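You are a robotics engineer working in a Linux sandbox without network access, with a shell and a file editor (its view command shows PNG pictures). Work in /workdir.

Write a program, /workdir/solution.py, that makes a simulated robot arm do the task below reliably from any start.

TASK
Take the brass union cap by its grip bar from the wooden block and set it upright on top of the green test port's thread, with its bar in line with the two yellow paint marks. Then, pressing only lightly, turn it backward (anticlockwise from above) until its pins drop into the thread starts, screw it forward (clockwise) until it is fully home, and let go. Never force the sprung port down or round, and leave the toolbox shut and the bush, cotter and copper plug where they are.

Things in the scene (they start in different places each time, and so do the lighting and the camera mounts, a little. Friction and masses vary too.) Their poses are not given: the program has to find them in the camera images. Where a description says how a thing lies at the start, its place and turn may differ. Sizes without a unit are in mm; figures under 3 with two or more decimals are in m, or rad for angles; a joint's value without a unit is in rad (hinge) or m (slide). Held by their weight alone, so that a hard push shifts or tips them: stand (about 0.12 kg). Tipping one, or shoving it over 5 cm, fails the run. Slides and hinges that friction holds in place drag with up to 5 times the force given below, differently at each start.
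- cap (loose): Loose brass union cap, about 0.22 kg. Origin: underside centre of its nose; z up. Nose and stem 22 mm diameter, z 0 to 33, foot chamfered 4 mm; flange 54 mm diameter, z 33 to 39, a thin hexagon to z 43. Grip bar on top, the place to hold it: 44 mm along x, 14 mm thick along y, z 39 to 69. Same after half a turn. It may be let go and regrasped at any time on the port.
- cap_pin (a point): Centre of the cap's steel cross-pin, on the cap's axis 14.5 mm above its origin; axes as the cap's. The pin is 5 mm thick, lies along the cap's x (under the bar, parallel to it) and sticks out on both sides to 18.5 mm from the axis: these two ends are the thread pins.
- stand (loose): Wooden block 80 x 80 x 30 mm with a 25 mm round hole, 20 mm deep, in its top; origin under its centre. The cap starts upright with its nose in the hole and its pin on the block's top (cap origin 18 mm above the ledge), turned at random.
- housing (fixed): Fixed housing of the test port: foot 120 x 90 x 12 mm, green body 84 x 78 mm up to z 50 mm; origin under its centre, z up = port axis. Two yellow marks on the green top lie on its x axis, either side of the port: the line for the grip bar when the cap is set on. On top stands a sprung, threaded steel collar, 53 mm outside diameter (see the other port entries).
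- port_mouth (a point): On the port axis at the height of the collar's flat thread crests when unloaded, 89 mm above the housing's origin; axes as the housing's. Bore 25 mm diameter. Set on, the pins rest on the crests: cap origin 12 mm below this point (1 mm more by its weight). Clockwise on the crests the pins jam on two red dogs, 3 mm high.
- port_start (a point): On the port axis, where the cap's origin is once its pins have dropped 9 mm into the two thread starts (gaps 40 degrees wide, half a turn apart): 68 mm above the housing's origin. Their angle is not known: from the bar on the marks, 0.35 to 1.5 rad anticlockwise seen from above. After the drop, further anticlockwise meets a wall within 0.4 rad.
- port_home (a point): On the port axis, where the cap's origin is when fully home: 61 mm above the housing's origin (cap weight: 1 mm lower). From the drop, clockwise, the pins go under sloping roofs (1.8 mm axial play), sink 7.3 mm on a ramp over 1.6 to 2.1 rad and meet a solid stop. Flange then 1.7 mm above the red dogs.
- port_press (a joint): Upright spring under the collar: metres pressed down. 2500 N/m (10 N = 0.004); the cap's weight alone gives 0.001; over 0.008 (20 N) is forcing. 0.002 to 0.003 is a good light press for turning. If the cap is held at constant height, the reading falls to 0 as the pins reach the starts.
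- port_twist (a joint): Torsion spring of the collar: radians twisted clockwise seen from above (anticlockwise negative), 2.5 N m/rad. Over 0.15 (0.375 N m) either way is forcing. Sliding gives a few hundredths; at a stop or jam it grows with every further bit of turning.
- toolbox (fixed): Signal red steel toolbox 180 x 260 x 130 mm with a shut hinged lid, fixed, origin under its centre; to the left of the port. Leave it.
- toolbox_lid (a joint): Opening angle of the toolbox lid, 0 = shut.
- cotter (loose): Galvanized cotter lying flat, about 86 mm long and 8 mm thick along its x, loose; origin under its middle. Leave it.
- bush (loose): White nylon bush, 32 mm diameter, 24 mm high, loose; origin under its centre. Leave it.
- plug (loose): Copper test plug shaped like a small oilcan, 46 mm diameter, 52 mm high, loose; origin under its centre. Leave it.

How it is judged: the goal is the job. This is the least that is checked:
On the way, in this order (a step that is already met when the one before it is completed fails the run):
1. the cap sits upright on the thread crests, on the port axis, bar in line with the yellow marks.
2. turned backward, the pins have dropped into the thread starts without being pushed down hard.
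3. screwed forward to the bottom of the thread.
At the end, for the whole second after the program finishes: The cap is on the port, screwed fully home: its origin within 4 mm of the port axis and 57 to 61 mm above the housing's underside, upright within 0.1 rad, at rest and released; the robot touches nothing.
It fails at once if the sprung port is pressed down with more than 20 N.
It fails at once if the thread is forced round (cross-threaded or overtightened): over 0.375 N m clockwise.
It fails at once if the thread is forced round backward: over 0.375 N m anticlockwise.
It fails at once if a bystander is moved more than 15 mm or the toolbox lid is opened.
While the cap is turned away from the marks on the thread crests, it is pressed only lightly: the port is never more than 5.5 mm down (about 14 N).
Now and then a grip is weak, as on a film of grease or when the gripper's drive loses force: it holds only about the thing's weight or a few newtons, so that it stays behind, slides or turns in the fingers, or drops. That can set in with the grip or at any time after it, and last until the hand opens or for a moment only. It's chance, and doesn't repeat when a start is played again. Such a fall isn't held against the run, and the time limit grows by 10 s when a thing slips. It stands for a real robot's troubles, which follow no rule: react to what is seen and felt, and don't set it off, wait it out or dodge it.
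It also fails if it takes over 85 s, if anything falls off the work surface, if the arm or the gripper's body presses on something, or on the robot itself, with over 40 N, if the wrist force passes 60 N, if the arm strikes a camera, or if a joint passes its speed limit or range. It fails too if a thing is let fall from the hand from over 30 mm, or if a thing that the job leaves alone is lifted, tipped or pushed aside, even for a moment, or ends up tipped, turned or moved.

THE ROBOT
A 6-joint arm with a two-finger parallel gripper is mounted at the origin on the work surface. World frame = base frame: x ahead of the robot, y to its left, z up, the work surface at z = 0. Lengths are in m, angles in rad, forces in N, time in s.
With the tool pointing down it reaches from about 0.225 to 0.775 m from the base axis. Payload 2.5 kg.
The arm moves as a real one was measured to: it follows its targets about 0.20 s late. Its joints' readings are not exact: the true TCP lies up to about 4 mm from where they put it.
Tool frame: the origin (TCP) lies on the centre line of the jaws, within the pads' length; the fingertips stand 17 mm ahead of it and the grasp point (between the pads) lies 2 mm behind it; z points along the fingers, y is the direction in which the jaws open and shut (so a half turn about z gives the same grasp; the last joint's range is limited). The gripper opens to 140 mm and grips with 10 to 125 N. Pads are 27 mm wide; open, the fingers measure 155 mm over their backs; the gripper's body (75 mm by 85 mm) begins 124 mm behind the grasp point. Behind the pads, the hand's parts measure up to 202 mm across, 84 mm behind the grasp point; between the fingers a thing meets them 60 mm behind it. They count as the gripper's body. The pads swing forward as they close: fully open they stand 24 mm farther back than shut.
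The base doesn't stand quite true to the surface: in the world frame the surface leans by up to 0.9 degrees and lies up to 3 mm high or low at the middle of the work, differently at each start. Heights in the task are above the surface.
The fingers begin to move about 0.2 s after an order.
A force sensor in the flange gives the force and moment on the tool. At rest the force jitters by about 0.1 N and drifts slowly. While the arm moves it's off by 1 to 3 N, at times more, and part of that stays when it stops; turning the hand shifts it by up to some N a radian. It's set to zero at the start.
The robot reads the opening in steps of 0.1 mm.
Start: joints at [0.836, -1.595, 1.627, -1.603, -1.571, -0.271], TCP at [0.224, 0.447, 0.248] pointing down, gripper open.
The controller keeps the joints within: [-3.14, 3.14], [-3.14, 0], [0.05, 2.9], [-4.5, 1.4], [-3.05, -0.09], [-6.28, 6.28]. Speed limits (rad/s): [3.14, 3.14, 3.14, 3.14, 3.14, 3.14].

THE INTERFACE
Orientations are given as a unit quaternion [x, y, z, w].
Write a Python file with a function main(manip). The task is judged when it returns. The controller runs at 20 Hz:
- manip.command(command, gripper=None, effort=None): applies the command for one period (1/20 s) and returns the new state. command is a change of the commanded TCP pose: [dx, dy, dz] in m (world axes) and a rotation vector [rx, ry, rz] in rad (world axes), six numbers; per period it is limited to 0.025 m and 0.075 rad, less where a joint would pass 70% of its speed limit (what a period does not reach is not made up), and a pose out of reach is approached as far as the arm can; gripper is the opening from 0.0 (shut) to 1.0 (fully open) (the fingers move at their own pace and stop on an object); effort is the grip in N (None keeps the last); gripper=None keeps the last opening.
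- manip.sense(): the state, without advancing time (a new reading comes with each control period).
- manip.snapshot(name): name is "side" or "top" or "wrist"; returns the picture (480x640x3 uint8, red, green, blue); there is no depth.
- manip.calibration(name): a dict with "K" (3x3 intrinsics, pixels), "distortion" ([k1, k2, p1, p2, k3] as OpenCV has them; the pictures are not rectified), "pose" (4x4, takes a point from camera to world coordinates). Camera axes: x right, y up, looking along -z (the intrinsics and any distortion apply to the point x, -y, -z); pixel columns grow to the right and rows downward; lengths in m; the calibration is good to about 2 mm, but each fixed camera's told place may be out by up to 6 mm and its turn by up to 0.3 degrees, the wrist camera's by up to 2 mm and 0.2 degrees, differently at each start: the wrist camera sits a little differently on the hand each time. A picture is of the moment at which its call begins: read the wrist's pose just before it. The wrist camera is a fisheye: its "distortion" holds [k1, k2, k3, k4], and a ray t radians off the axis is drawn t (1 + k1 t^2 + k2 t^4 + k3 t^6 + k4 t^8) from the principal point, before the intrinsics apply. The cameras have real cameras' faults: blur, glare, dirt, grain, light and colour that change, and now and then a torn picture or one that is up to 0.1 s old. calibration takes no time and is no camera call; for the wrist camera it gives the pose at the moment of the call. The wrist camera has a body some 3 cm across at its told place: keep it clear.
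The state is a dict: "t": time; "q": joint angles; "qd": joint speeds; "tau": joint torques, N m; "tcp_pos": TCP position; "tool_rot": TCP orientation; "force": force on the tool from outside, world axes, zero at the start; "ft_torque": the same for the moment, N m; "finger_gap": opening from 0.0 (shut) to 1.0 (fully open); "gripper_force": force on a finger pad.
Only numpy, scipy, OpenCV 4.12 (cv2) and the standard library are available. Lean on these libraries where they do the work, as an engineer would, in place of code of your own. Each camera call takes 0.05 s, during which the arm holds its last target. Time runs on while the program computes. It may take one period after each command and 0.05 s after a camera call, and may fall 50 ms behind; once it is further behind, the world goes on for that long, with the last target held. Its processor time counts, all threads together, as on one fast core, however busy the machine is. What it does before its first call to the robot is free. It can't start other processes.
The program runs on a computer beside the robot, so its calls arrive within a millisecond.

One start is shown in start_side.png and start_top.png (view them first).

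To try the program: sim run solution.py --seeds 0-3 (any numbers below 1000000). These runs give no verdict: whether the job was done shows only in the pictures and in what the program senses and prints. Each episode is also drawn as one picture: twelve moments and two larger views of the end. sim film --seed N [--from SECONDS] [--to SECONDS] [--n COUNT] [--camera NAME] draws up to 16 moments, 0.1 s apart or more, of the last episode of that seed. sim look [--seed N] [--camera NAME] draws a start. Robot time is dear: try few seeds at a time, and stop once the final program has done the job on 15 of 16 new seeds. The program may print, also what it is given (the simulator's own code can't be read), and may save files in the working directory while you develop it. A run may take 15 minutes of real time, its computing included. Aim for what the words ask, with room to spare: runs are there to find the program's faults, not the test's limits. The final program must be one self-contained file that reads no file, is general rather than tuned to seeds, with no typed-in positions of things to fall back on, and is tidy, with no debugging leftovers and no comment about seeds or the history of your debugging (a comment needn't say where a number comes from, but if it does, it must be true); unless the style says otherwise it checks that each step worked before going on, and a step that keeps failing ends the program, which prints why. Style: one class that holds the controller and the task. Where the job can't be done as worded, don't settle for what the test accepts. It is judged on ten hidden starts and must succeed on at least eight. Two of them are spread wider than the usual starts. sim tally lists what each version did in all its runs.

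View /workdir/start_side.png

View /workdir/start_top.png

```bash
cd /workdir; ls -la; sim --help; nproc; python3 -c "import cv2,scipy,numpy;print(cv2.__version__,scipy.__version__,numpy.__version__)"
```

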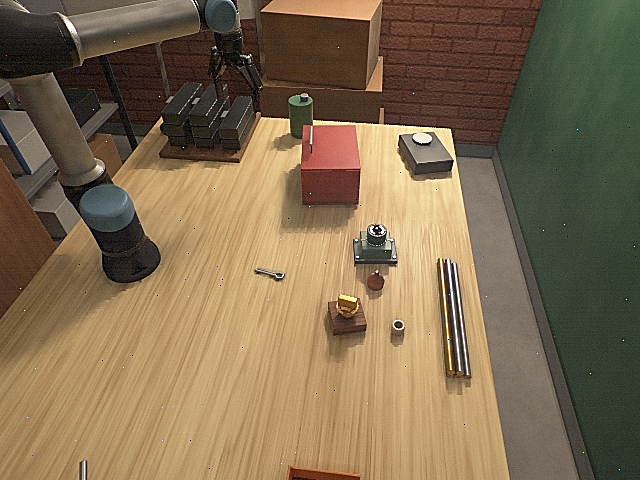

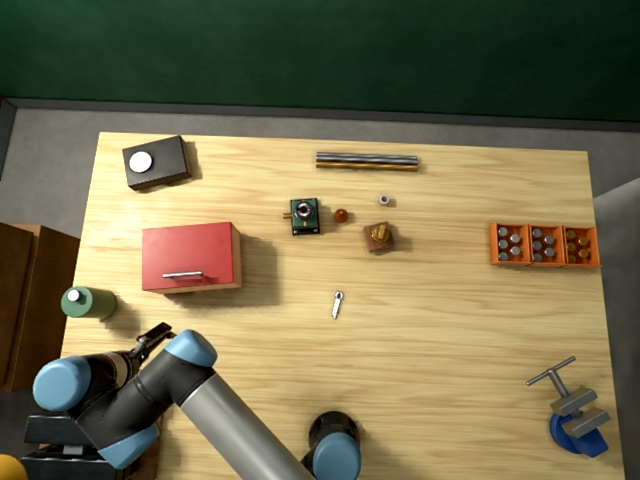

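```text
total 896
drwxr-xr-x  3 agent agent   4096 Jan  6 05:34 .
drwxr-xr-x 23 root  root    4096 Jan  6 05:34 ..
drwxr-xr-x  2 agent agent   4096 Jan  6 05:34 pics
-rw-r--r--  1 agent agent 551053 Jan  1  1970 start_side.png
-rw-r--r--  1 agent agent 352046 Jan  1  1970 start_top.png
usage: sim [-h] {run,look,film,tally} ...

positional arguments:
  {run,look,film,tally}

options:
  -h, --help            show this help message and exit
4
4.12.0 1.16.1 2.3.5
```

```bash
cd /workdir; sim run -h; sim look -h; sim film -h; for s in 1 2 3 4 5 6; do sim look --seed $s --camera top; done; sim look --seed 1 --camera wrist; ls pics
```

```text
usage: sim run [-h] [--seeds SEEDS] [--film] program

positional arguments:
  program

options:
  -h, --help     show this help message and exit
  --seeds SEEDS
  --film
usage: sim look [-h] [--seed SEED] [--camera CAMERA]

options:
  -h, --help       show this help message and exit
  --seed SEED
  --camera CAMERA
usage: sim film [-h] [--seed SEED] [--from START] [--to STOP] [--n N]
                [--camera CAMERA]

options:
  -h, --help       show this help message and exit
  --seed SEED
  --from START
  --to STOP
  --n N
  --camera CAMERA
picture: /workdir/pics/look_1.png
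picture: /workdir/pics/look_2.png
picture: /workdir/pics/look_3.png
picture: /workdir/pics/look_4.png
picture: /workdir/pics/look_5.png
picture: /workdir/pics/look_6.png
picture: /workdir/pics/look_7.png
look_1.png
look_2.png
look_3.png
look_4.png
look_5.png
look_6.png
look_7.png
```

```bash
cd /workdir; python3 -c "
import cv2,numpy as np
I=[cv2.imread(f'pics/look_{i}.png') for i in range(1,7)]
print(I[0].shape)
cv2.imwrite('m.png',np.vstack([np.hstack(I[:3]),np.hstack(I[3:])]))"
```

View /workdir/m.png

View /workdir/pics/look_7.png

```text
(480, 640, 3)
```

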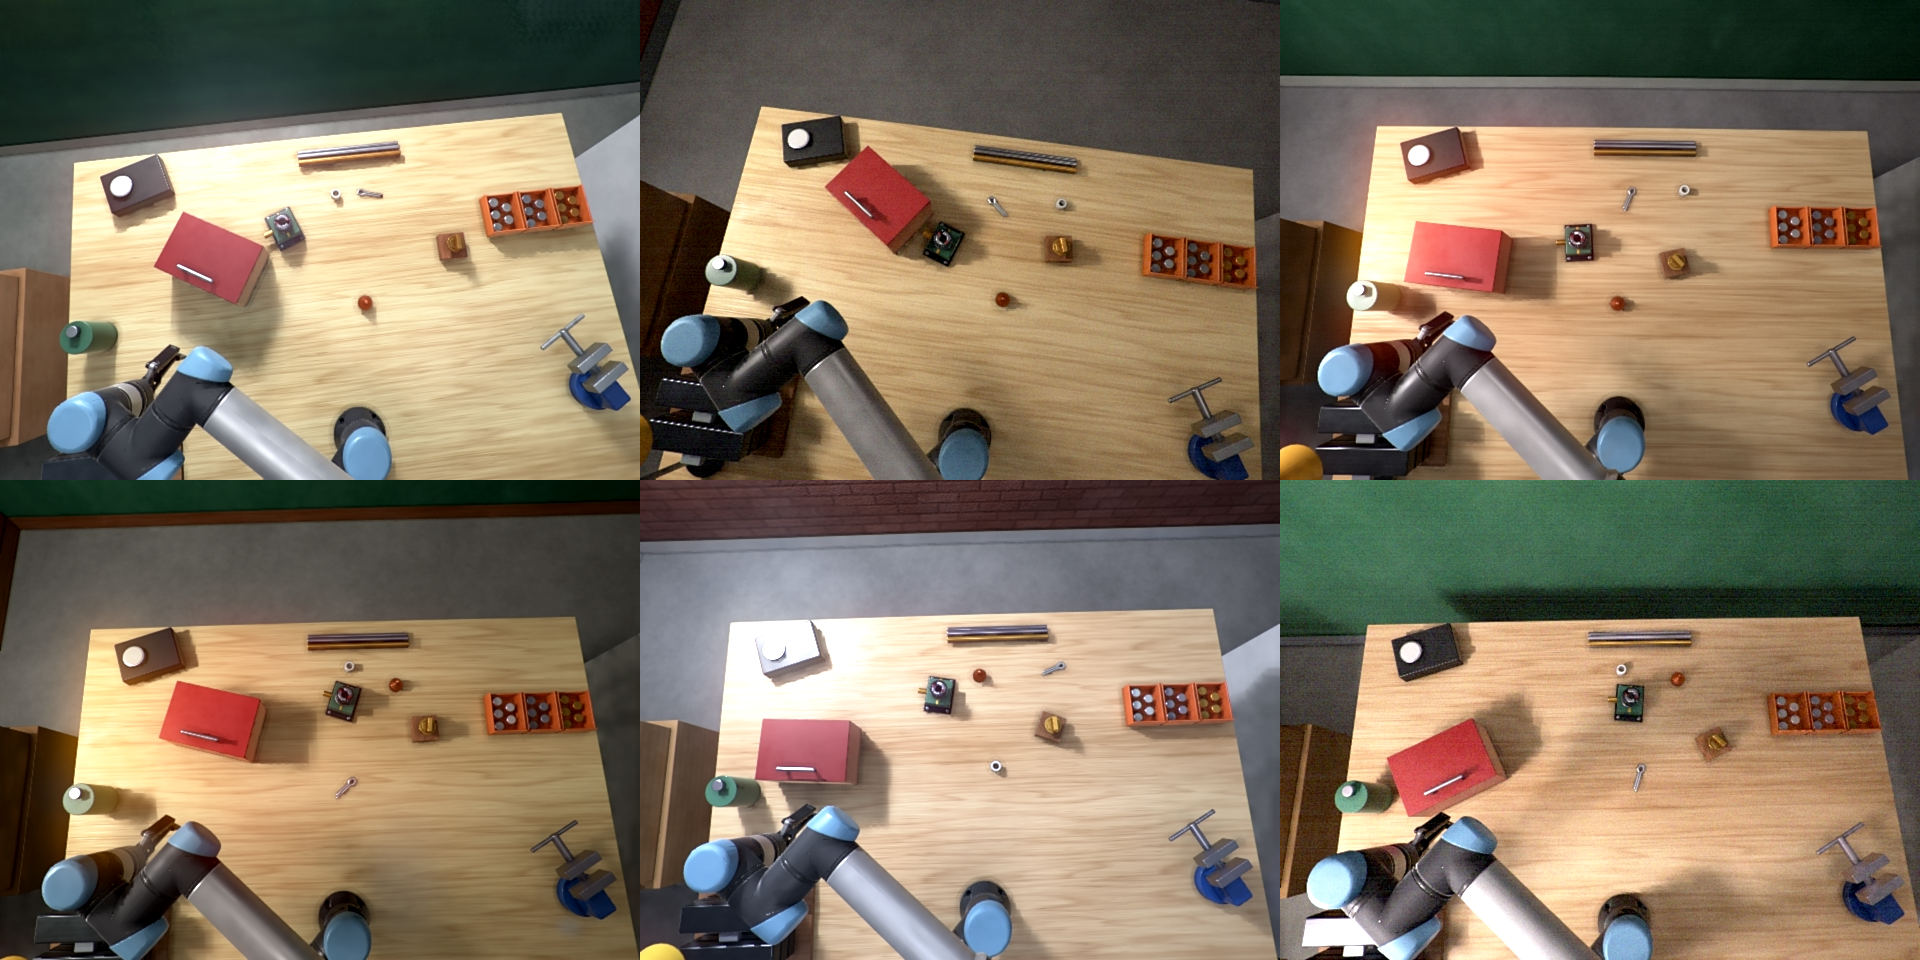

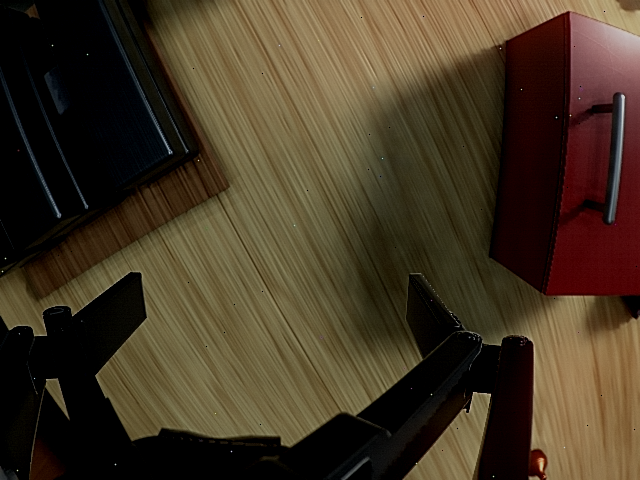

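```bash
cd /workdir; mkdir -p d; cat > p0.py <<'E'
import numpy as np, pickle, time
from scipy.spatial.transform import Rotation as R
def main(m):
    np.set_printoptions(precision=4,suppress=True)
    s=m.sense(); print(s)
    D={}
    for n in ("top","side","wrist"):
        c=m.calibration(n); print(n,c); D[n]=(c,m.snapshot(n))
    T=np.eye(4);T[:3,:3]=R.from_quat(s['tool_rot']).as_matrix();T[:3,3]=s['tcp_pos']
    print(T);print(np.linalg.inv(T)@D['wrist'][0]['pose'])
    pickle.dump(D,open('d/s_%d.pkl'%(time.time()*1000),'wb'))
E
sim run p0.py --seeds 1-2; ls d
```

```text
seed 1: ran (1.45 s)
  peaks (forces smoothed over 0.04 s; joint_speed as a share of its limit): {'wrist_N': 0.02, 'joint_speed': 0.0}
  printed:
    {'t': 0.0, 'q': array([ 0.8357, -1.5945,  1.6272, -1.6035, -1.5708, -0.2713]), 'qd': array([-0.0001,  0.0004, -0.0009, -0.0006,  0.0027,  0.0016]), 'tau': array([ -0.3264, -22.0097, -23.7261,  -2.6845,   0.0132,   0.0216]), 'tcp_pos': array([0.2237, 0.4472, 0.2482]), 'tool_rot': array([0.8507, 0.5257, 0.    , 0.    ]), 'force': array([0., 0., 0.]), 'ft_torque': array([0.0117, 0.0078, 0.0044]), 'gripper_force': 0.0, 'finger_gap': 1.0004285714285712}
    top {'K': array([[390.05,   0.  , 321.43],
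           [  0.  , 389.66, 240.47],
           [  0.  ,   0.  ,   1.  ]]), 'distortion': array([-0.0533,  0.0613,  0.0001,  0.0002, -0.0203]), 'pose': array([[-0.1126,  0.9712, -0.2098,  0.3188],
           [-0.9936, -0.1099,  0.0247,  0.0805],
           [ 0.0009,  0.2113,  0.9774,  1.2145],
           [ 0.    ,  0.    ,  0.    ,  1.    ]])}
    side {'K': array([[431.4   ,   0.    , 329.1467],
           [  0.    , 430.9333, 240.1   ],
           [  0.    ,   0.    ,   1.    ]]), 'distortion': array([-0.0546,  0.0641,  0.0003, -0.    , -0.0207]), 'pose': array([[ 0.993 , -0.0668,  0.0972,  0.6541],
           [ 0.1164,  0.6857, -0.7185, -0.7646],
           [-0.0187,  0.7248,  0.6887,  0.905 ],
           [ 0.    ,  0.    ,  0.    ,  1.    ]])}
    wrist {'K': array([[419.3,   0. , 319.5],
           [  0. , 419. , 239.5],
           [  0. ,   0. ,   1. ]]), 'distortion': array([-0.012,  0.   ,  0.   ,  0.   ]), 'pose': array([[ 0.8939,  0.4356,  0.1053,  0.28  ],
           [-0.4482,  0.8693,  0.2085,  0.5066],
           [-0.0007, -0.2336,  0.9723,  0.454 ],
           [ 0.    ,  0.    ,  0.    ,  1.    ]])}
    [[ 0.4473  0.8944  0.      0.2237]
     [ 0.8944 -0.4473  0.      0.4472]
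     [ 0.      0.     -1.      0.2482]
     [ 0.      0.      0.      1.    ]]
    [[-0.001   0.9723  0.2336  0.0783]
     [ 1.      0.0008  0.0009  0.0238]
     [ 0.0007  0.2336 -0.9723 -0.2058]
     [ 0.      0.      0.      1.    ]]
seed 2: ran (1.45 s)
  peaks (forces smoothed over 0.04 s; joint_speed as a share of its limit): {'wrist_N': 0.02, 'joint_speed': 0.0}
  printed:
    {'t': 0.0, 'q': array([ 0.8357, -1.5945,  1.6272, -1.6035, -1.5708, -0.2713]), 'qd': array([-0.0004, -0.0009,  0.0016,  0.0003,  0.0015, -0.0017]), 'tau': array([  0.0541, -22.8257, -23.6932,  -2.6537,  -0.0032,  -0.0167]), 'tcp_pos': array([0.2237, 0.4472, 0.2482]), 'tool_rot': array([0.8507, 0.5257, 0.    , 0.    ]), 'force': array([0., 0., 0.]), 'ft_torque': array([-0.0002,  0.0017,  0.0013]), 'gripper_force': 0.0, 'finger_gap': 1.0004285714285712}
    top {'K': array([[390.05,   0.  , 321.43],
           [  0.  , 389.66, 240.47],
           [  0.  ,   0.  ,   1.  ]]), 'distortion': array([-0.0533,  0.0613,  0.0001,  0.0002, -0.0203]), 'pose': array([[ 0.1379,  0.9658, -0.2195,  0.2984],
           [-0.9904,  0.1321, -0.0407,  0.0382],
           [-0.0103,  0.223 ,  0.9748,  1.2113],
           [ 0.    ,  0.    ,  0.    ,  1.    ]])}
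    side {'K': array([[431.4   ,   0.    , 329.1467],
           [  0.    , 430.9333, 240.1   ],
           [  0.    ,   0.    ,   1.    ]]), 'distortion': array([-0.0546,  0.0641,  0.0003, -0.    , -0.0207]), 'pose': array([[ 0.9943, -0.0882,  0.0601,  0.6254],
           [ 0.1041,  0.6748, -0.7306, -0.7639],
           [ 0.0239,  0.7327,  0.6801,  0.9047],
           [ 0.    ,  0.    ,  0.    ,  1.    ]])}
    wrist {'K': array([[419.3,   0. , 319.5],
           [  0. , 419. , 239.5],
           [  0. ,   0. ,   1. ]]), 'distortion': array([-0.012,  0.   ,  0.   ,  0.   ]), 'pose': array([[ 0.8939,  0.4356,  0.1053,  0.28  ],
           [-0.4482,  0.8693,  0.2085,  0.5066],
           [-0.0007, -0.2336,  0.9723,  0.454 ],
           [ 0.    ,  0.    ,  0.    ,  1.    ]])}
    [[ 0.4473  0.8944  0.      0.2237]
     [ 0.8944 -0.4473  0.      0.4472]
     [ 0.      0.     -1.      0.2482]
     [ 0.      0.      0.      1.    ]]
    [[-0.001   0.9723  0.2336  0.0783]
     [ 1.      0.0008  0.0009  0.0238]
     [ 0.0007  0.2336 -0.9723 -0.2058]
     [ 0.      0.      0.      1.    ]]
2 run
s_1799213732430.pkl
s_1799213732455.pkl
```

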